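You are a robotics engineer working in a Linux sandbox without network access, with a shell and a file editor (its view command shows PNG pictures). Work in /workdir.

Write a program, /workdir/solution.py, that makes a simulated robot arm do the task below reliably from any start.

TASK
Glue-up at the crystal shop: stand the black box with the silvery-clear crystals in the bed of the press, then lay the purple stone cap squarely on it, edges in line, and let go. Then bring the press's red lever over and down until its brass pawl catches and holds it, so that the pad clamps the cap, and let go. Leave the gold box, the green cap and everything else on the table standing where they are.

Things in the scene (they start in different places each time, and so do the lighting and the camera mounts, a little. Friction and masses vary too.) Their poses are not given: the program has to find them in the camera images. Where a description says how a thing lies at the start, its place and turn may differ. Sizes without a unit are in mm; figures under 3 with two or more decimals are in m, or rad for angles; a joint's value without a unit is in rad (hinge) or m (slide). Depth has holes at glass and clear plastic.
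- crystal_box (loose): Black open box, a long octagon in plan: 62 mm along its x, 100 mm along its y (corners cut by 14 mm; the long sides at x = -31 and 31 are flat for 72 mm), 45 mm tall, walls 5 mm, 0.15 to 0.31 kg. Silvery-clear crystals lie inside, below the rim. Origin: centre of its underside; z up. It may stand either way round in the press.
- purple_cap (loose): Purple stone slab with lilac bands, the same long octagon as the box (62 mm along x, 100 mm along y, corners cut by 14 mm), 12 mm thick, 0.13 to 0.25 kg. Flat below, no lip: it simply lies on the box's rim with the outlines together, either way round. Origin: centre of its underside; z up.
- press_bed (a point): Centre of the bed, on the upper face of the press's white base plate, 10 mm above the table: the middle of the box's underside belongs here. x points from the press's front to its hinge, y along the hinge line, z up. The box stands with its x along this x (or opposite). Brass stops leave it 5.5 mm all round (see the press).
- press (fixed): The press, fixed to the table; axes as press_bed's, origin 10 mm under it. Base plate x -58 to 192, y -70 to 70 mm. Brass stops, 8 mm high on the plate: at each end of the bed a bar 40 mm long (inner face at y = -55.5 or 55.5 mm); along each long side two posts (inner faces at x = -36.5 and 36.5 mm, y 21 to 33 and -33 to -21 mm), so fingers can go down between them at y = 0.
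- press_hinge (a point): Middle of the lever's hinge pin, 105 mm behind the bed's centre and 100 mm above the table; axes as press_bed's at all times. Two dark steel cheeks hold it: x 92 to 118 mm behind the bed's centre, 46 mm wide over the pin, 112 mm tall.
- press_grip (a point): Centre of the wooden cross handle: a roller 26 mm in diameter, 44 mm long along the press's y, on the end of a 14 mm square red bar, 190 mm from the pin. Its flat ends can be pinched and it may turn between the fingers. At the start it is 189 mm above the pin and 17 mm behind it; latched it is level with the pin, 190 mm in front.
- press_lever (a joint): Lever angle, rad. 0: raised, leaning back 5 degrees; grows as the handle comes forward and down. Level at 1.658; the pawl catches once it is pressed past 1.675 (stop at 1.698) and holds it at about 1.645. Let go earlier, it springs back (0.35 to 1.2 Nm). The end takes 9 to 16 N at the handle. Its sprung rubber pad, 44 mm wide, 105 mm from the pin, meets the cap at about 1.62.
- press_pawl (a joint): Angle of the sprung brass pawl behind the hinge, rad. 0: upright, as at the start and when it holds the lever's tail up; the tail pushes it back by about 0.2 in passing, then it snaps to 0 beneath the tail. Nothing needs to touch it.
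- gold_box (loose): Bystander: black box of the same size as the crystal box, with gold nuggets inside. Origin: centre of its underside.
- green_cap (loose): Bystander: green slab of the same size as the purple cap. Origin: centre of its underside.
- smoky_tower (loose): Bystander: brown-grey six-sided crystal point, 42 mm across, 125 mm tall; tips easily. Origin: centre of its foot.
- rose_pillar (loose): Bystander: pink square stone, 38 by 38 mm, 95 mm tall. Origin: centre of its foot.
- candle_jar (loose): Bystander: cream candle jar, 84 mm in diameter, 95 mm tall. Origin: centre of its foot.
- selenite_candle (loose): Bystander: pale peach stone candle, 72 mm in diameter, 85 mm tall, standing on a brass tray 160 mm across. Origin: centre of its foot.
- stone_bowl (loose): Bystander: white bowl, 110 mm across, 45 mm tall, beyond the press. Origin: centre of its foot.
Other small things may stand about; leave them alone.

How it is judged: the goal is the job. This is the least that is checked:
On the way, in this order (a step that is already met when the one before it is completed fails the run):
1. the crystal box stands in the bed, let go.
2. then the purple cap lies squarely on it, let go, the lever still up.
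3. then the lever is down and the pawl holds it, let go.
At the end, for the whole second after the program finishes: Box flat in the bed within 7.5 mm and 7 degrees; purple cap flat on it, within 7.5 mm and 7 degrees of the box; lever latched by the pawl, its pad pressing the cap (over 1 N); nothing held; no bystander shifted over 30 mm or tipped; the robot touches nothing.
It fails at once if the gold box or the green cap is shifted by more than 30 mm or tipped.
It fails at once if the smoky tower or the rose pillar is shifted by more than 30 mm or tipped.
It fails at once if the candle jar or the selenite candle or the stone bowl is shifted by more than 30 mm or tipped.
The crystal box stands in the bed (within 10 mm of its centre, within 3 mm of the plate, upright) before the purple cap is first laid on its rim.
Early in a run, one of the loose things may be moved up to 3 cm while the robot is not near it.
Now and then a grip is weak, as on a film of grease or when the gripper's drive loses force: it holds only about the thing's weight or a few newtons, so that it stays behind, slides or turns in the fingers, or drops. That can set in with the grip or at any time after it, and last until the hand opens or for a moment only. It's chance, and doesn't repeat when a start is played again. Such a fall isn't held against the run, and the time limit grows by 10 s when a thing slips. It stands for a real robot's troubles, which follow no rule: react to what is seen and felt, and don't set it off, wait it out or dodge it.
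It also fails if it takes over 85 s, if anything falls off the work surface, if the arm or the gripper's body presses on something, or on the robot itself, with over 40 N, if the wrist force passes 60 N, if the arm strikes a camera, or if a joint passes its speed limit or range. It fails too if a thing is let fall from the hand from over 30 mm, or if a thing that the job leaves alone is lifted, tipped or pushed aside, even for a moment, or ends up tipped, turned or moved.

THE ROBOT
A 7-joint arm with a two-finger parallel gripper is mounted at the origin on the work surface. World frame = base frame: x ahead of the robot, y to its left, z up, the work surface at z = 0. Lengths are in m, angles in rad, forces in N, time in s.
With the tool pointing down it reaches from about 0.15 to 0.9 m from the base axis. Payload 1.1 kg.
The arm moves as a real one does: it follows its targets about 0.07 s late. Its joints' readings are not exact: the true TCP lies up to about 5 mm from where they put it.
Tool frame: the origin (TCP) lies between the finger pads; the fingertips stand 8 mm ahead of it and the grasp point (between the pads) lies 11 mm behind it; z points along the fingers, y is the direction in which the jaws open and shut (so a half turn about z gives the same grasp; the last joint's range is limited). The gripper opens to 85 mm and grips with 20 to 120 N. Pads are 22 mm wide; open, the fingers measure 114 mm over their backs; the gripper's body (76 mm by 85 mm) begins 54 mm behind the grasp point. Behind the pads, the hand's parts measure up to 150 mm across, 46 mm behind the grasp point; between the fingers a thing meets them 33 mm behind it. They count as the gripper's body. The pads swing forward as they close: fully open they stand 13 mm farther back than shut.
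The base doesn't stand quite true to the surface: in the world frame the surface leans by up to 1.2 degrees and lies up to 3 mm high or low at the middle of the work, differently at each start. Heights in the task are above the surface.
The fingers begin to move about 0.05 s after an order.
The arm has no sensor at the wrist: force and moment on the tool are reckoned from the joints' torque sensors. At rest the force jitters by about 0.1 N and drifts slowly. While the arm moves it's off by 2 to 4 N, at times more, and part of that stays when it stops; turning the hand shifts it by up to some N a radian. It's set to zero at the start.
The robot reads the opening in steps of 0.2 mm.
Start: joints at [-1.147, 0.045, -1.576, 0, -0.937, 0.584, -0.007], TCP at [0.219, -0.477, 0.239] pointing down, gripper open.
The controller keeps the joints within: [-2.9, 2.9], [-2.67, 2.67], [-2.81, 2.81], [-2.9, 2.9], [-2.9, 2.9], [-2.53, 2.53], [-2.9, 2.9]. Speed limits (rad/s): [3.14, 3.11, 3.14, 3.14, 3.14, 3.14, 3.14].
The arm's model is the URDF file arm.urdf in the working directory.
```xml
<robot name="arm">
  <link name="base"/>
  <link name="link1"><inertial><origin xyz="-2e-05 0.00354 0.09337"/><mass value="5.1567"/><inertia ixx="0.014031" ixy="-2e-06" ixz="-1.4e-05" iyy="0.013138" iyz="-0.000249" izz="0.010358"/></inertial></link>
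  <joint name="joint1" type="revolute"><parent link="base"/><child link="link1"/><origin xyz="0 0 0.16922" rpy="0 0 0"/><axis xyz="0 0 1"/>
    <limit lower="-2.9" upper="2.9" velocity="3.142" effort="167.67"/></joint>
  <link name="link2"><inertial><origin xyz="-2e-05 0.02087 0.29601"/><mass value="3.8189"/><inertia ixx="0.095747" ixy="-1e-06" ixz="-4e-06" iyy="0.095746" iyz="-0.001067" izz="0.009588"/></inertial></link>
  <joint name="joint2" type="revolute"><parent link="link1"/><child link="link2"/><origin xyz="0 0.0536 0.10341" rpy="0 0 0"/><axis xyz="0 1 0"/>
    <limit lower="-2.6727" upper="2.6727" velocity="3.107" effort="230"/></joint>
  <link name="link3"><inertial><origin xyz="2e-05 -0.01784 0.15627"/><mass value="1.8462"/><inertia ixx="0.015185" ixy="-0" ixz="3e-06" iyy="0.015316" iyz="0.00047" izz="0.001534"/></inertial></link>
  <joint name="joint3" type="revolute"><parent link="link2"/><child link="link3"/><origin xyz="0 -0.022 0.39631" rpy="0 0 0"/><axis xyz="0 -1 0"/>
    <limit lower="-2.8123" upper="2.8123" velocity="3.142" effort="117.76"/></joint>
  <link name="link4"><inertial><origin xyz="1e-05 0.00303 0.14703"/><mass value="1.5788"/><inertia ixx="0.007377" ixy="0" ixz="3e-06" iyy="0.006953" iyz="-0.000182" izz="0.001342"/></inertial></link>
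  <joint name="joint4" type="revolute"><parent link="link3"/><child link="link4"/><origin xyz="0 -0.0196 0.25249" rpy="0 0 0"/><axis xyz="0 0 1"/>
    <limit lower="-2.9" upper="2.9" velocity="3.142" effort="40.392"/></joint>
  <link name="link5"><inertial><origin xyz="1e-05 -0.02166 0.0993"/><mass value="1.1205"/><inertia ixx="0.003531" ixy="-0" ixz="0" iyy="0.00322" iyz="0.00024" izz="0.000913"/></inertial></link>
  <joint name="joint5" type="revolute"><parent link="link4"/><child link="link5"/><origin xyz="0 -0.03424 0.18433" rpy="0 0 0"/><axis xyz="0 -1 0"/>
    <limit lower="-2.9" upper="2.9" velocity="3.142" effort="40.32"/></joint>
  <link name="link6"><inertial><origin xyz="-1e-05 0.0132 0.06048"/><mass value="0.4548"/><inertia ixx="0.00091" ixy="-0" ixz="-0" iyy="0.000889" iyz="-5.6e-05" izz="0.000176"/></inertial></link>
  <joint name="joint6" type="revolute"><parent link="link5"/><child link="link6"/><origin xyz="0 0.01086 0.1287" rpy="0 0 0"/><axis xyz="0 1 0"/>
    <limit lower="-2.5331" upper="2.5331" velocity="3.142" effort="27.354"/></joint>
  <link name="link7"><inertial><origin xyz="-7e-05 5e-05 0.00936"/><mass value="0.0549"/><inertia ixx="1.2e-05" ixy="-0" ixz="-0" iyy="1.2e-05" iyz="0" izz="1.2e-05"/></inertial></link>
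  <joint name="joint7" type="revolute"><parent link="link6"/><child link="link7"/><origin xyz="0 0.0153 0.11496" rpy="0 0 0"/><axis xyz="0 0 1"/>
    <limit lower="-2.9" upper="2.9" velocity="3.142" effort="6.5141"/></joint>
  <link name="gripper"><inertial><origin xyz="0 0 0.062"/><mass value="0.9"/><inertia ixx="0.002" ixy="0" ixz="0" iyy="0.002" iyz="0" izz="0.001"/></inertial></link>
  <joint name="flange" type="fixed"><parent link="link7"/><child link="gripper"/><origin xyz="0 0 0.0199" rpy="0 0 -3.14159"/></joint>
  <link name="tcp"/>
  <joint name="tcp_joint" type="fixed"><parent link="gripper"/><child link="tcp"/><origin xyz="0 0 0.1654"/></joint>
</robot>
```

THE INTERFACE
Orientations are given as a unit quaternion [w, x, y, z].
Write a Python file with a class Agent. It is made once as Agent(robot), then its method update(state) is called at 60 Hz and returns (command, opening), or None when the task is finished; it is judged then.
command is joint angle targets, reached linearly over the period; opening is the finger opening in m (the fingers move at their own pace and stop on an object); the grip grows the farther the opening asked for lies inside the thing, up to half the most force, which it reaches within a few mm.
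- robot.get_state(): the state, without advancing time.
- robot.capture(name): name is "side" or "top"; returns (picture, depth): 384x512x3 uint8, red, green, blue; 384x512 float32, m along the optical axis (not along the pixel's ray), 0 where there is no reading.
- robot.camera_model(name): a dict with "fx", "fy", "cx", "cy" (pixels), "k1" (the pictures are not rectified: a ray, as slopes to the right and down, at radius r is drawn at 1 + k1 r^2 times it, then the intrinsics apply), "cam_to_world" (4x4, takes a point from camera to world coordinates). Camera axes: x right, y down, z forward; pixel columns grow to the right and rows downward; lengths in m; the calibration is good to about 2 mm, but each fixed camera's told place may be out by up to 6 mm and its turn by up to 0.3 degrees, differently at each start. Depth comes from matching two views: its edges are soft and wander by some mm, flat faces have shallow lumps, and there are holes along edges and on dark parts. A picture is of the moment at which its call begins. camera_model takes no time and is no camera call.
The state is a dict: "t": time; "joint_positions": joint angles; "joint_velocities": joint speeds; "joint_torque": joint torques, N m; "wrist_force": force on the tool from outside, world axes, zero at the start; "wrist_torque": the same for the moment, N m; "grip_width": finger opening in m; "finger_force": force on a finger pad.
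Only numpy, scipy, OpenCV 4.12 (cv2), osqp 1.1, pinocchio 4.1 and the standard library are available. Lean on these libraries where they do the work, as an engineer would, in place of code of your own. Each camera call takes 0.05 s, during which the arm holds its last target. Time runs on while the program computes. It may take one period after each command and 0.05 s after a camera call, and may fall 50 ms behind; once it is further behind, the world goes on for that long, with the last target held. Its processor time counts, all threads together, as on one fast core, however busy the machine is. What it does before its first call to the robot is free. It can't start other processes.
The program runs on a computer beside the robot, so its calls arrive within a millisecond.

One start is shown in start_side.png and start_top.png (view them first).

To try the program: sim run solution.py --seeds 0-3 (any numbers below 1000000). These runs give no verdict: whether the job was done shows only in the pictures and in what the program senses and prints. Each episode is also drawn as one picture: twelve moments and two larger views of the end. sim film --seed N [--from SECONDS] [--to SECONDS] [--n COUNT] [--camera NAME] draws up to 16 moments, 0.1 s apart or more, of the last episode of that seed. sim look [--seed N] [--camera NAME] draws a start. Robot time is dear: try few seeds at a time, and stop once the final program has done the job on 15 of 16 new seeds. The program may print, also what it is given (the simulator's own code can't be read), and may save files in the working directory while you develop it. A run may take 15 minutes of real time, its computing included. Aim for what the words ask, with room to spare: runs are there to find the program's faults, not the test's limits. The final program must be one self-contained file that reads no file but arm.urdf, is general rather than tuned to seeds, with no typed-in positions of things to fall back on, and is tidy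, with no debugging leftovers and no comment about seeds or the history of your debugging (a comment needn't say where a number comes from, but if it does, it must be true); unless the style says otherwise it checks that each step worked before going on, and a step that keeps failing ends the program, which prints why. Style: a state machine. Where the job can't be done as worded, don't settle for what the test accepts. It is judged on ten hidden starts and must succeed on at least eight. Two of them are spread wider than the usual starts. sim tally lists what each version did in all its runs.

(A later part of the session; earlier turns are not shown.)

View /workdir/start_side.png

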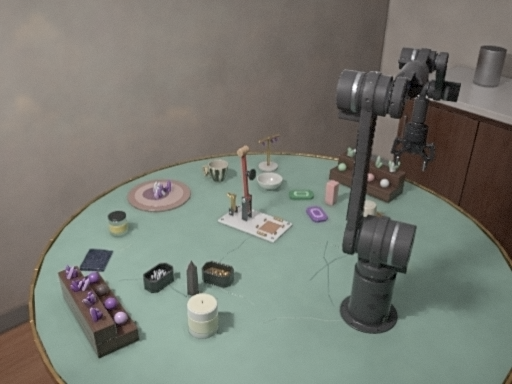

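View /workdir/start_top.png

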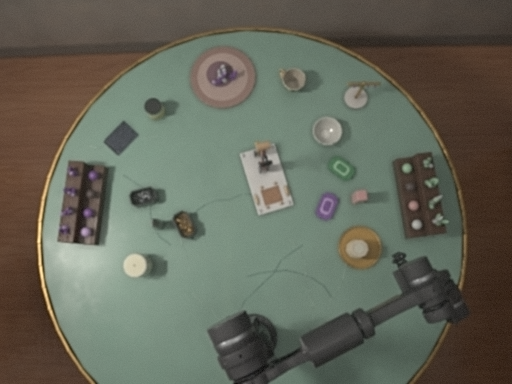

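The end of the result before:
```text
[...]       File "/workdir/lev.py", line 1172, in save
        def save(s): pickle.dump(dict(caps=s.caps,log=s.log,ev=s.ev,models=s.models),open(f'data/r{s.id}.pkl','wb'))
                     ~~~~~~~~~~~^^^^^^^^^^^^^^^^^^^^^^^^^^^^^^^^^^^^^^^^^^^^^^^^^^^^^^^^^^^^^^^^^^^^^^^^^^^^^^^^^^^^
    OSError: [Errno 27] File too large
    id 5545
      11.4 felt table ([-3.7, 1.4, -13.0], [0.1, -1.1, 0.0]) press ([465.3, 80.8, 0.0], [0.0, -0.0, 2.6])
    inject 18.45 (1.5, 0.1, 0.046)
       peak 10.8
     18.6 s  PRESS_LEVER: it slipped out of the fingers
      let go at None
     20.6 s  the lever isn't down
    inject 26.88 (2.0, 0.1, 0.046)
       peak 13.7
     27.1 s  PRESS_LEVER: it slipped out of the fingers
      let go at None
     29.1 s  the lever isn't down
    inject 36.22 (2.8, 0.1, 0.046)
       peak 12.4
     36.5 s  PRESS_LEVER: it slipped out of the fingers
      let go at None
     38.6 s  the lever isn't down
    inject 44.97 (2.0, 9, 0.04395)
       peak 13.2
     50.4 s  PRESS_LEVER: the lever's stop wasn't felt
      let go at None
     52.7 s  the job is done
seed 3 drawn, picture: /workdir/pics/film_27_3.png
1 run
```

```bash
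cd /workdir; wc -l src/* solution.py; cat src/c_arm.py
```

```bash
cd /workdir; cat src/e_job.py
```

```text
    82 src/a_head.py
   244 src/b_vision.py
   202 src/c_arm.py
   102 src/d_plan.py
   497 src/e_job.py
  1127 solution.py
  2254 total
# ---------------------------------------------------------------- arm

TOOL_IN_HAND = pin.SE3(np.column_stack([Y, X, -Z]), np.zeros(3))
TURN_SPEED, MOST_JOINT_SPEED = 1.3, 2.5  # rad/s


def hand_frame(spot):
    """A spot is (x, y, z, yaw, roll) of the TCP. Its frame has x along the jaws and z up the hand."""
    return pose(*spot[:4], roll=spot[4])


def spot_at(point, yaw, roll=0.0):
    return np.array([*point, yaw, roll], float)


def shifted(spot, offset):
    return spot + np.array([*offset, 0.0, 0.0])


def back_off(spot, distance):
    return shifted(spot, hand_frame(spot).rotation @ Z * distance)


def tips_ahead(opening):
    """How far the fingertips stand ahead of the TCP: the pads swing on 57.5 mm links."""
    return 0.008 - 0.0572 + np.sqrt(0.0575 ** 2 - (opening / 2 - 0.0055) ** 2)


def dip(spot):
    """How far the lower corner of a pad hangs below its middle when the hand leans."""
    return PAD_WIDTH / 2 * abs(np.sin(spot[4]))


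class Fault(Exception):
    """A step didn't work; it may be tried again."""


class GiveUp(Exception):
    """The job can't be finished."""


class Arm:
    """Motion in the table frame. Its moves are generators that yield once per control period."""

    def __init__(self, state):
        self.model = pin.buildModelFromUrdf("arm.urdf")
        self.data = self.model.createData()
        self.tcp = self.model.getFrameId("tcp")
        self.state = state
        self.joints = np.array(state["joint_positions"], float)
        self.opening = FULL_OPEN
        self.held = None  # width of what the fingers have gripped
        self.table = pin.SE3.Identity()
        self.spot = None
        self.felt_moment = np.zeros(3)  # of the last contact

    def set_table(self, table):
        """Say where the table frame lies in the base frame, without moving the arm."""
        self.table = table
        frame = self.forward(self.joints)
        roll, _, yaw = pin.rpy.matrixToRpy(frame.rotation)
        expected = self.joints[0] - self.joints[6] - np.pi / 2
        self.spot = spot_at(frame.translation, expected + half_turn(yaw - expected), roll)

    def forward(self, joints):
        pin.framesForwardKinematics(self.model, self.data, joints)
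        return self.table.inverse() * self.data.oMf[self.tcp] * TOOL_IN_HAND.inverse()

    def frame(self):
        return self.forward(self.state["joint_positions"])

    def position(self):
        return self.frame().translation.copy()

    def holds(self, width):
        return abs(self.state["grip_width"] - width) < 0.005

    def check_grip(self):
        if self.held is not None and not self.holds(self.held):
            raise Fault("it slipped out of the fingers")

    def force(self):
        return self.state["wrist_force"] @ self.table.rotation

    @staticmethod
    def yaw_options(point, yaw):
        """The turns of the hand that give this jaw direction and leave the last joint in range."""
        middle = bearing_of(point) - np.pi / 2
        nearest = middle + half_turn(yaw - middle)
        return [nearest + k * np.pi for k in (0, -1, 1) if abs(nearest + k * np.pi - middle) < 2.65]

    def solve(self, spot, joints, steps=2):
        """Joint angles for a spot.

        The spare freedom shares the wrist's bend between joints 5 and 6; as the hand leans, joint 5
        takes more of it, which keeps the elbow open.
        """
        goal = hand_frame(spot) * TOOL_IN_HAND
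        sharing = np.array([0, 0, 0, 0, 1.0, 1.0, 0])
        for _ in range(steps):
            jacobian = pin.computeFrameJacobian(self.model, self.data, joints, self.tcp, pin.LOCAL)
            now = self.forward(joints) * TOOL_IN_HAND
            posture = np.clip(-sharing @ joints - 3.0 * spot[4] ** 2, -0.012, 0.012)
            error = np.append(pin.log6(now.inverse() * goal).vector, posture)
            jacobian = np.vstack([jacobian, sharing])
            joints = joints + np.linalg.solve(jacobian.T @ jacobian + 1e-5 * np.eye(7), jacobian.T @ error)
        return np.clip(joints, self.model.lowerPositionLimit + 0.05, self.model.upperPositionLimit - 0.05)

    def command(self, spot):
        step = self.solve(spot, self.joints) - self.joints
        self.joints = self.joints + step / max(1.0, np.abs(step).max() / (MOST_JOINT_SPEED * DT))
        self.spot = spot

    @staticmethod
    def wait(seconds):
        for _ in range(round(seconds / DT)):
            yield

    def move(self, *legs, blend=0.35, settle=0.1):
        """Follow (spot, speed) legs with rounded corners."""
        spots, times = [self.spot], [0.0]
        for spot, speed in legs:
            change = spot - spots[-1]
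            swing = bearing_of(spot) - bearing_of(spots[-1])
            turn = max(abs(swing), abs(change[3] - swing), 2 * abs(change[4]))
            times.append(times[-1] + max(np.linalg.norm(change[:3]) / speed, turn / TURN_SPEED, 1e-4))
            spots.append(spot)
        window = np.hanning(round(blend / DT) + 2)[1:-1]
        clock = np.arange(-blend, times[-1] + blend + 2 * DT, DT)
        track = np.column_stack([np.convolve(np.interp(clock, times, values), window / window.sum(), "valid")
                                 for values in np.transpose(spots)])
        allowed = max(18.0, np.linalg.norm(self.force()) + 8.0)
        for spot in track:
            if np.linalg.norm(self.force()) > allowed:
                self.give_way()
                raise Fault("the hand ran into something")
            self.check_grip()
            self.command(spot)
            yield
        yield from self.wait(settle)

    def give_way(self):
        """Drop the lead that the target has over the arm, and with it the push."""
        self.command(spot_at(self.position(), *self.spot[3:]))

    def arrive(self):
        """Wait, briefly, for the arm to overcome its friction and reach the height it was sent to."""
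        for _ in range(30):
            if abs(self.position()[2] - self.spot[2]) < 0.0015:
                return
            yield

    def feel(self, direction, distance, speed=0.015, threshold=5.0):
        """Creep along a direction until something resists. Returns the TCP's place then, or None."""
        start, travelled, forces = self.spot, 0.0, []
        free_moment = self.state["wrist_torque"].copy()
        for tick in itertools.count(1):
            self.check_grip()
            forces.append(-self.force() @ direction)
            settled = np.median(forces[10:max(15, tick - 12)][-20:]) if tick > 15 else max(forces[0], 0.0) + 4.0
            if forces[-1] > min(settled + threshold, 20.0):
                place, self.felt_moment = self.position(), self.state["wrist_torque"] - free_moment
                self.command(shifted(self.spot, direction * ((place - self.spot[:3]) @ direction - 0.0005)))
                yield from self.wait(0.1)
                return place
            if travelled >= distance:
                return None
            travelled += speed * DT * min(1.0, tick / 6)
            self.command(shifted(start, direction * travelled))
            yield

    def set_fingers(self, opening):
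        """Move the fingers and wait until they stand still."""
        self.opening = opening
        widths = []
        while len(widths) < 12 or (np.ptp(widths[-5:]) > 0.0003 and len(widths) < 90):
            widths.append(self.state["grip_width"])
            yield

    def squeeze(self, width):
        """Close on a thing, slowly as the pads meet it."""
        while self.opening > width - 0.005:
            self.opening -= DT * (0.12 if self.opening > width + 0.004 else 0.025)
            yield
        yield from self.set_fingers(width - 0.015)

    def grip(self, width):
        """Grip a thing of this width, and once more if the grip comes out weak."""
        opening = self.opening
        yield from self.squeeze(width)
        if self.holds(width) and self.state["finger_force"] < FIRM_GRIP:
            yield from self.set_fingers(opening)
            yield from self.squeeze(width)
        if not self.holds(width):
            raise Fault(f"the fingers closed to {1000 * self.state['grip_width']:.0f} mm, not {1000 * width:.0f}")
        self.held = width

    def release(self, opening):
        self.held = None
        yield from self.set_fingers(opening)
```

```text
# ---------------------------------------------------------------- the job

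class State(enum.Enum):
    SURVEY = enum.auto()
    FEEL_BED = enum.auto()
    INSPECT = enum.auto()
    GRASP = enum.auto()
    CARRY = enum.auto()
    SET_DOWN = enum.auto()
    GRASP_LEVER = enum.auto()
    PRESS_LEVER = enum.auto()
    CHECK_LATCH = enum.auto()
    RECOVER = enum.auto()
    DONE = enum.auto()


TRAVEL_HEIGHTS = (0.17, 0.23, 0.34)
TRAVEL_SPEED, CARRY_SPEED = 0.40, 0.25
GATE = 0.04  # the bed is entered and left this far in front of it, under the lever's raised pad
SKIM = 0.0035  # height over the plate at which the stops are felt
STOPS_AGREE = 0.004
BOX_SEEN_WITHIN = (0.009, np.radians(7))  # the glossy box's outline is seen only roughly
SHOW = 0.10  # a held thing is shown to the side camera this far in front of the bed
MOST_LEAN = 0.5  # rad that the hand may lean to bring a turned thing level
TALLEST_BYSTANDER = 0.125
RELEASE_OPENING = 0.078
HANDLE_DEPTH = 0.005  # of its centre behind the TCP
MOST_TRIES = 4
LAST_TOUCH_UP = 52.0  # s; later there is no time to better a cap that lies nearly square


def misfit(frame, goal):
    """How far (m) and by what turn (rad) a box or cap is from a goal, either way round."""
    error = goal.inverse() * frame
    return np.linalg.norm(error.translation[:2]), abs(half_turn(yaw_of(error)))


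def handle_at(angle, radius=LEVER_RADIUS):
    """The handle's centre in the press's frame."""
    return HINGE + radius * np.array([-np.sin(angle - LEVER_LEAN), 0.0, np.cos(angle - LEVER_LEAN)])


def backward_lean(reach):
    """How far the hand may lean towards the base with the TCP this far from the base's axis."""
    clear_of_shoulder = np.arcsin(np.clip((reach - 0.20) / WRIST_BEHIND_TCP, 0.0, 1.0))
    clear_of_singularity = np.arctan(reach / 0.65)
    return min(clear_of_shoulder, clear_of_singularity, 0.6)


class Agent:
    """The state machine. Each state is a generator that moves the arm and returns the next state."""

    def __init__(self, robot):
        self.top, self.side = Camera(robot, "top"), Camera(robot, "side")
        self.arm = Arm(robot.get_state())
        self.tries = collections.Counter()
        self.first_view = None  # fills in what the parked arm hides
        self.press = None       # frame of the press
        self.bed_felt = False
        self.obstacles = None
        self.box = None         # frame of the box, once it has been felt to stand in the bed
        self.thing = None       # what is being fetched,
        self.source = None      # its frame where it was found,
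        self.goal = None        # the frame it is to have,
        self.in_hand = None     # and its frame in the hand's while it is held
        self.idle_force = None  # the force reading before the handle was gripped
        self.machine = self.run()

    def update(self, state):
        self.arm.state = state
        try:
            next(self.machine)
        except StopIteration:
            return None
        return self.arm.joints, self.arm.opening

    def run(self):
        steps = {State.SURVEY: self.survey, State.FEEL_BED: self.feel_bed, State.INSPECT: self.inspect,
                 State.GRASP: self.grasp, State.CARRY: self.carry, State.SET_DOWN: self.set_down,
                 State.GRASP_LEVER: self.grasp_lever, State.PRESS_LEVER: self.press_lever,
                 State.CHECK_LATCH: self.check_latch, State.RECOVER: self.recover}
        state = State.SURVEY
        try:
            while state is not State.DONE:
                try:
                    state = yield from steps[state]()
                except Fault as fault:
                    self.report(f"{state.name}: {fault}")
                    self.count(state, f"{state.name} keeps failing")
                    state = State.RECOVER
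            self.report("the job is done")
        except GiveUp as reason:
            self.report(f"giving up: {reason}")

    def count(self, what, reason):
        self.tries[what] += 1
        if self.tries[what] > MOST_TRIES:
            raise GiveUp(reason)

    def report(self, text):
        print(f"{self.arm.state['t']:5.1f} s  {text}")

    # ------------------------------------------------------------ states

    def survey(self):
        """Find the table and the press, and bring the side camera into line with the top one."""
        yield
        picture, depth = self.top.capture(4)
        if self.arm.spot is None:
            plane, middle = fit_surface(self.top.cloud(depth))
            table = pose(z=-plane[:2] @ middle[:2], pitch=-plane[0], roll=plane[1])
            self.arm.set_table(table)
            for camera in (self.top, self.side):
                camera.frame = table.inverse() * camera.frame
        self.first_view = view = TopView(self.top, picture, depth, self.wrist())
        self.press = view.find_press()
        if self.press is None:
            raise Fault("the press isn't to be seen")
        across = self.side.frame.rotation[:, :2].copy()
        plate = apply(self.press, PLATE_SHAPE)
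        shift, quality = fit_outline(self.side, purpleness(self.side.capture(3)[0]), lambda p: plate + across @ p,
                                     [0.02, 0.02], reaches=(7, 4, 2, 2))
        if quality > 0.5:
            self.side.frame = pose(*(-across @ shift)) * self.side.frame
        self.map_obstacles(view)
        return State.FEEL_BED

    def feel_bed(self):
        """Touch the plate and the stops with shut fingers, and move the table frame to match."""
        arm, press = self.arm, self.press
        yaw = self.nearest_yaw(press.translation, yaw_of(press))
        arm.opening = 0.0
        floor = PLATE_TOP + tips_ahead(0.0)
        yield from self.travel(spot_at(press.act((floor + 0.015) * Z), yaw))
        place = yield from arm.feel(-Z, 0.03, 0.014)
        if place is None:
            raise Fault("the plate wasn't felt")
        error = (place[2] - floor) * Z
        for axis, free, beside in ((Y, BAR_Y - PAD_WIDTH / 2, 0.0), (X, POST_X - SHUT_TIPS / 2, POST_Y)):
            middles = yield from self.feel_stops(error + (floor + SKIM) * Z - beside * Y, axis, free, 0.021)
            if len(middles) < 2 or np.ptp(middles) > STOPS_AGREE:
                raise Fault("the stops weren't felt where they were seen")
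            error = error + np.mean(middles) * axis
        yield from arm.move((shifted(arm.spot, press.rotation @ (0.004, 0.0, 0.0)), 0.1), blend=0.1, settle=0.05)
        arm.set_table(arm.table * pose(*(press.rotation @ error)))
        self.bed_felt = True
        return State.INSPECT

    def inspect(self):
        """Look at the table with the arm out of the way, and choose what is to be done next."""
        view = yield from self.look()
        cap = view.find_cap(self.support_under)
        capped = cap is not None and self.box is not None and cap.translation[2] > BOX_HEIGHT
        if not capped:
            box = view.find_box(self.floor_under)
            if box is None and self.box is not None and view.has_crystals(self.box):
                box = self.box
            if box is None:
                raise Fault("the crystal box isn't to be seen standing")
            if self.box is None or np.any(np.greater(misfit(box, self.box), BOX_SEEN_WITHIN)):
                self.box = None
                return self.fetch(view, BOX, box, self.press * pose(z=PLATE_TOP))
        if cap is None:
            raise Fault("the purple cap isn't to be seen lying flat")
        rim = self.box * pose(z=BOX_HEIGHT)
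        offset, turn = misfit(cap, rim)
        slack = 1.0 if self.arm.state["t"] < LAST_TOUCH_UP else 1.4
        if offset > 0.004 * slack or turn > np.radians(3.5) * slack:
            return self.fetch(view, CAP, cap, rim)
        self.report(f"the cap lies on the box, seen {1000 * offset:.1f} mm and {np.degrees(turn):.1f} deg off")
        self.map_obstacles(view)
        return State.GRASP_LEVER

    def grasp(self):
        arm, thing = self.arm, self.thing
        spot, arm.opening = self.choose_grasp()
        base, tips = self.source.translation[2], tips_ahead(arm.opening) + dip(spot)
        on_press = 0.0 < base < BOX_HEIGHT
        doubt = 0.006 + on_press * STOP_HEIGHT

        def tips_at(height):
            return spot_at((*spot[:2], height + tips), *spot[3:])

        top = base + thing.height
        yield from self.travel(tips_at(top + doubt))
        if thing is CAP and base < BOX_HEIGHT:  # too thin to trust the table's height: feel for it
            place = yield from arm.feel(-Z, top + doubt + 0.008)
            if place is None or place[2] - tips > top + doubt - 0.011:
                raise Fault("the fingertips didn't come down beside the cap")
            spot[2] += place[2] - tips - base
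            self.source.translation[2] = place[2] - tips
        elif (yield from arm.feel(-Z, min(2 * doubt, arm.spot[2] - spot[2]), 0.018)) is not None:
            raise Fault(f"a finger landed on the {thing.name}")
        yield from arm.move((spot_at((*arm.spot[:2], spot[2]), *spot[3:]), 0.06), blend=0.15, settle=0.05)
        yield from arm.arrive()
        yield from arm.grip(WIDTH)
        along = hand_frame(spot).actInv(self.source.translation)
        self.in_hand = pose(0.0, along[1], along[2], roll=-spot[4])
        return State.CARRY

    def carry(self):
        """Bring the thing low over the table, show it to the side camera, and hold it over its goal."""
        arm, raised = self.arm, self.thing.carry * Z
        if not self.near_bed(arm.spot):
            point = self.press.act(raised - SHOW * X)
            sight = point - self.side.frame.translation
            yaw = self.nearest_yaw(point, bearing_of(sight), self.placing_yaw(arm.spot[3]))
            yield from self.travel(self.holding_spot(pose(*point, yaw), yaw))
            self.in_hand = self.see_in_hand()
        spot = self.holding_spot(self.goal, self.placing_yaw(arm.spot[3]))
        if abs(spot[4]) > MOST_LEAN or spot[2] - tips_ahead(WIDTH) - dip(spot) < self.goal.translation[2] - 0.003:
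            raise Fault(f"the {self.thing.name} has turned or slid too far in the fingers")
        yield from self.travel(shifted(spot, raised - self.goal.translation[2] * Z))
        return State.SET_DOWN

    def set_down(self):
        """Lower the thing until it is felt to land, and let go. The box is centred on the way."""
        arm = self.arm
        spot = self.holding_spot(self.goal, arm.spot[3])
        yield from arm.move((shifted(spot, 0.014 * Z), 0.06), blend=0.15, settle=0.05)
        if self.thing is BOX:
            yield from self.seat_box()
        else:
            yield from arm.feel(-Z, 0.024)
        yield from self.let_go()
        return State.INSPECT

    def grasp_lever(self):
        arm = self.arm
        self.count("lever", "the lever can't be latched")
        handle = self.press.act(handle_at(0.0))
        spot = spot_at(handle - HANDLE_DEPTH * Z, self.nearest_yaw(handle, yaw_of(self.press) + np.pi / 2))
        arm.opening = RELEASE_OPENING
        way = self.obstacles.route(spot_at((*arm.spot[:2], 0.0), *arm.spot[3:]), spot, TRAVEL_HEIGHTS[-1:],
                                   hand_discs(arm.opening))
        yield from arm.move(*((point, TRAVEL_SPEED) for point in way), (spot, 0.1))
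        self.idle_force = arm.force()
        yield from arm.grip(HANDLE_WIDTH)
        return State.PRESS_LEVER

    def press_lever(self):
        """Swing the handle down to the lever's stop, yielding sideways; then ease off and let go.

        The hand leans back as it goes, so that a handle that slips springs past the palm, not into it.
        """
        arm, press = self.arm, self.press
        yaw = arm.spot[3]
        reach = np.linalg.norm(press.act(handle_at(LEVER_HELD))[:2])
        full_lean = -np.sign(np.sin(yaw - yaw_of(press))) * backward_lean(reach)
        angle, rate, give = 0.0, 0.0, np.zeros(3)

        def follow():
            """Send the hand to the present angle; returns how hard the lever pushes back."""
            arm.check_grip()
            forward = (handle_at(angle + 1e-4) - handle_at(angle)) / (1e-4 * LEVER_RADIUS)
            force = (arm.force() - self.idle_force) @ press.rotation
            sideways = force - forward * (force @ forward)
            size = np.linalg.norm(sideways)
            if size > 30.0:
                raise Fault("the lever jams")
            give[:] += 0.0015 * DT * sideways * max(0.0, 1 - 4.0 / max(size, 1e-6))
            lean = full_lean * np.sin(np.pi / 2 * np.clip(angle / LEVER_PAD, 0.0, 1.0)) ** 2
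            arm.command(back_off(spot_at(press.act(handle_at(angle) + give), yaw, lean), -HANDLE_DEPTH))
            return -force @ forward

        pushes = collections.deque([0.0], maxlen=12)
        while pushes[-1] < 30.0 and not (angle > LEVER_CATCH and pushes[-1] > max(pushes[0] + 5.0, 15.0)):
            if angle > LEVER_STOP + 0.16:
                raise Fault("the lever's stop wasn't felt")
            rate = min(rate + 1.5 * DT, 0.7, np.sqrt(0.04 ** 2 + 2.4 * max(LEVER_CATCH - angle, 0.0)))
            angle += rate * DT
            pushes.append(follow())
            yield
        if angle < LEVER_PAD:
            raise Fault("the lever is blocked")
        eased = angle - (LEVER_STOP - LEVER_HELD) - 0.03
        angle -= 0.004
        while angle > eased and follow() > 1.5:
            angle -= 0.1 * DT
            yield
        yield from arm.release(RELEASE_OPENING)
        yield from arm.move((shifted(arm.spot, 0.04 * Z), 0.1), settle=0.0)
        return State.CHECK_LATCH

    def check_latch(self):
        view = yield from self.look()
        handle = block((-0.006, 0.006), (-0.012, 0.012), (0.01,)) + handle_at(LEVER_HELD)
        if abs(view.typical_height(self.top.hull_mask(apply(self.press, handle))) - HINGE[2]) < 0.05:
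            return State.DONE
        self.report("the lever isn't down")
        return State.INSPECT

    def recover(self):
        """Get the hand empty and free, then take the job up again from what is seen."""
        arm = self.arm
        yield from arm.wait(0.0 if self.in_hand is None else 0.3)
        if self.in_hand is not None and arm.state["grip_width"] > arm.opening + 0.002:
            yield from self.put_back()
        elif 0.0 < arm.opening < WIDTH:
            yield from self.let_go()
        if not self.bed_felt:
            if self.press is not None:
                yield from self.park()
            return State.SURVEY
        return State.CHECK_LATCH if self.tries["lever"] else State.INSPECT

    # ------------------------------------------------------------ what is where

    def wrist(self):
        return self.arm.position() + WRIST_BEHIND_TCP * Z

    def look(self):
        yield from self.park()
        return TopView(self.top, *self.top.capture(3), self.wrist())

    def floor_under(self, point):
        """The height of the table or the plate, whichever a thing centred at this point stands on."""
        x, y, _ = self.press.actInv(point)
        return PLATE_TOP if PLATE_X[0] - 0.02 < x < PLATE_X[1] + 0.02 and abs(y) < PLATE_Y + 0.02 else 0.0

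    def support_under(self, point):
        """The same for the cap, which may also lie on the box."""
        if self.box is not None and np.all(np.abs(self.box.actInv(point)[:2]) < (WIDTH / 2, LENGTH / 2)):
            return PLATE_TOP + BOX_HEIGHT
        return self.floor_under(point)

    def map_obstacles(self, view, without=None):
        """Map everything but the body with the corners `without`; the press is put in as it is known."""
        solids = [apply(self.press, part) for part in PRESS_PARTS]
        if self.box is not None:
            solids.append(apply(self.box, BOX_SHAPE))
        known = np.any([self.top.hull_mask(corners) for corners in solids], axis=0)
        ignore = cv2.dilate(known.astype(np.uint8), disc(9))
        if without is not None:
            ignore |= cv2.dilate(self.top.hull_mask(without).astype(np.uint8), disc(7))
        unseen = self.top.at_height(view.arm & self.first_view.arm, 0.0) + TALLEST_BYSTANDER * Z
        clutter = [view.clutter(ignore > 0), self.first_view.clutter((ignore > 0) | ~view.arm), unseen]
        self.obstacles = Obstacles(np.vstack(clutter), solids)

    def see_in_hand(self):
        """The held thing's frame in the hand's. It can only slide along the pads and turn between them."""
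        picture = self.side.capture(3)[0]
        inside = magenta(picture) if self.thing is CAP else -picture[..., 1]
        hand = self.arm.frame()
        hidden = np.any([self.side.hull_mask(apply(hand, part)) for part in hand_blocks(WIDTH)], axis=0)
        hidden = cv2.dilate(hidden.astype(np.uint8), disc(3)) > 0

        def fit(slide=0.0, sink=0.0, turn=0.0, spread=(0.01, 0.01, 0.2)):
            def slipped(p):
                return pose(0.0, slide + p[0], p[1] - sink, roll=turn + p[2]) * self.in_hand

            params, quality = fit_outline(self.side, inside, lambda p: apply(hand * slipped(p), self.thing.shape),
                                          spread, hidden)
            return slipped(params), quality

        fits = [fit(spread=(0.01, 0.0005, 0.002))]  # as it was gripped, unless something else fits much better
        if fits[0][1] < 0.85:
            guesses = itertools.product((0.0, -0.015, 0.015), (0.0, 0.015), (0.0, -0.4, 0.4, -0.9, 0.9))
            fits += [(frame, quality - 0.12) for frame, quality in itertools.starmap(fit, guesses)]
        seen = best_fit(fits, 0.45)
        return self.in_hand if seen is None else seen

    # ------------------------------------------------------------ handling

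    def fetch(self, view, thing, source, goal):
        self.count(thing.name, f"the {thing.name} can't be got into place")
        self.thing, self.source, self.goal = thing, source, goal
        self.map_obstacles(view, apply(source, thing.shape))
        return State.GRASP

    def nearest_yaw(self, point, yaw, start=None):
        start = self.arm.spot[3] if start is None else start
        return min(Arm.yaw_options(point, yaw), key=lambda option: abs(option - start))

    def placing_yaw(self, start):
        return self.nearest_yaw(self.goal.translation, yaw_of(self.goal), start)

    def holding_spot(self, frame, near_yaw):
        """The spot at which the held thing has this level frame, either way round."""
        yaw = near_yaw + half_turn(yaw_of(frame) - near_yaw)
        hand = pose(*frame.translation, yaw) * self.in_hand.inverse()
        return spot_at(hand.translation, yaw, pin.rpy.matrixToRpy(hand.rotation)[0])

    def choose_grasp(self):
        """The spot and opening for a grasp across the thing: central and upright if there is room."""
        centre = self.source.translation
        choices = []
        for yaw, slide, roll, opening in itertools.product(
                Arm.yaw_options(centre, yaw_of(self.source)), (0.0, -0.008, 0.008, -0.016, 0.016),
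                (0.0, -0.15, 0.15, -0.3, 0.3), (FULL_OPEN, 0.076)):
            spot = spot_at(pose(*centre, yaw).act(slide * Y), yaw, roll)
            spot[2] += self.thing.tips + tips_ahead(WIDTH) + dip(spot)
            gap = 1.0 if self.near_bed(spot) else self.obstacles.clearance(spot, hand_discs(opening))
            turning = abs(yaw - self.arm.spot[3]) + 2 * abs(self.placing_yaw(yaw) - yaw)
            cost = 0.25 * abs(slide) + 0.025 * abs(roll) + 0.2 * (FULL_OPEN - opening) + 0.0001 * turning
            choices.append((cost - min(gap, 0.012), gap, spot, opening))
        _, gap, spot, opening = min(choices, key=lambda choice: choice[0])
        if gap < -0.008:
            raise Fault(f"there is no room for the hand at the {self.thing.name}")
        return spot, opening

    def feel_stops(self, start, axis, free, doubt):
        """Touch two stops that leave the TCP `free` to either side; each one felt says where the middle is.

        All is in the press's frame; `start` is within `doubt` of the middle along the axis.
        """
        arm, middles = self.arm, []
        yield from arm.move((spot_at((*arm.spot[:2], start[2]), *arm.spot[3:]), 0.05), blend=0.1, settle=0.0)
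        for side in (1, -1):
            point = self.press.act(start + side * axis * (free - doubt))
            yield from arm.move((spot_at(point, *arm.spot[3:]), 0.15), blend=0.15, settle=0.0)
            yield from arm.arrive()
            place = yield from arm.feel(side * self.press.rotation @ axis, 2 * doubt + 0.004, 0.025)
            if place is not None:
                middles.append(self.press.actInv(place) @ axis - side * free)
                start, doubt = start + axis * (middles[0] - start @ axis), 0.006
        return middles

    def seat_box(self):
        """Lower the box into the bed, feel for the end stops with it, and stand it midway between them."""
        arm, press = self.arm, self.press
        free = BAR_Y - LENGTH / 2
        for _ in range(2):
            place = yield from arm.feel(-Z, 0.026)
            loaded_end = np.sign(arm.felt_moment @ press.rotation @ X)
            if place is None or arm.state["finger_force"] < FIRM_GRIP:  # too weak a grip to feel with
                yield from arm.release(RELEASE_OPENING)
                yield from arm.grip(WIDTH)
            start = press.actInv(arm.spot[:3] + SKIM * Z)
            middles = yield from self.feel_stops(start, Y, free, free)
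            shift = np.mean(middles) - start[1] if middles else -loaded_end * free  # none felt: it stood on a stop
            yield from arm.move((spot_at(press.act(start + shift * Y), *arm.spot[3:]), 0.05), blend=0.15)
            if middles:
                break
        yield from arm.feel(-Z, 0.016)
        if middles and np.ptp(middles) < STOPS_AGREE:
            x, y, _ = press.actInv(arm.position())
            self.box = press * pose(x, y - np.mean(middles), PLATE_TOP)

    def let_go(self):
        self.in_hand = None
        yield from self.arm.release(RELEASE_OPENING)

    def put_back(self):
        """Set a badly held thing down on the table where it came from, as level as the hand can."""
        arm = self.arm
        spot = self.holding_spot(self.source, self.nearest_yaw(self.source.translation, yaw_of(self.source)))
        spot[4] = np.clip(spot[4], -MOST_LEAN, MOST_LEAN)
        corners = apply(hand_frame(spot) * self.in_hand, self.thing.shape)
        spot[:2] += self.source.translation[:2] - corners[:, :2].mean(0)
        spot[2] += self.source.translation[2] + 0.035 - corners[:, 2].min()
        yield from self.travel(spot)
        if (yield from arm.feel(-Z, spot[2] - self.source.translation[2], 0.018, 10.0)) is None:
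            raise Fault(f"the table wasn't felt under the {self.thing.name}")
        yield from self.let_go()

    # ------------------------------------------------------------ getting about

    def near_bed(self, spot):
        x, y, _ = self.press.actInv(spot[:3])
        return -GATE < x < 0.03 and abs(y) < 0.06 and spot[2] < 0.12

    def gate_of(self, spot):
        """The spots by which the hand gets out from under the lever's pad, the last one in the open."""
        if not self.near_bed(spot):
            return [spot]
        above = spot.copy()
        if self.in_hand is None:
            above[2] = max(spot[2], PLATE_TOP + BOX_HEIGHT + CAP_HEIGHT + 0.007 + dip(spot))
        else:
            above[2] = max(spot[2], self.thing.carry - (hand_frame(spot) * self.in_hand).translation[2] + spot[2])
        return [spot, above, shifted(above, self.press.rotation @ X * (-GATE - self.press.actInv(spot[:3])[0]))]

    def travel(self, goal):
        """Go to a spot: straight up, across by a clear way, and straight down."""
        arm = self.arm
        leave, enter = self.gate_of(arm.spot), self.gate_of(goal)[::-1]
        if self.in_hand is None:
            speed = TRAVEL_SPEED
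            way = self.obstacles.route(leave[-1], enter[0], TRAVEL_HEIGHTS, hand_discs(arm.opening))
        elif self.near_bed(arm.spot) and self.near_bed(goal):
            speed, way, leave, enter = CARRY_SPEED, [], leave[:2], enter[-1:]
        else:
            speed = CARRY_SPEED
            heights = max(goal[2], arm.spot[2]) + np.array([0.0, 0.03, 0.06, 0.11])
            way = self.obstacles.route(leave[-1], enter[0], heights, hand_discs(WIDTH), load_discs(self.in_hand))
        spots = [*leave, *way, *enter]
        legs = [(b, speed if np.linalg.norm(b[:2] - a[:2]) > 0.045 else speed / 2 if abs(b[2] - a[2]) > 0.06 else 0.11)
                for a, b in zip(spots, spots[1:])]
        yield from arm.move(*legs)

    def park(self):
        """Fold the arm out of the top camera's way; to another side if a look has failed."""
        bearing = (0.0, 0.7, -0.7)[self.tries[State.INSPECT] % 3]
        point = 0.225 * np.array([np.cos(bearing), np.sin(bearing), 0.0]) + TRAVEL_HEIGHTS[0] * Z
        yaw = np.clip(self.arm.spot[3], bearing - np.pi / 2 - 2.0, bearing - np.pi / 2 + 2.0)
        yield from self.travel(spot_at(point, yaw))
```

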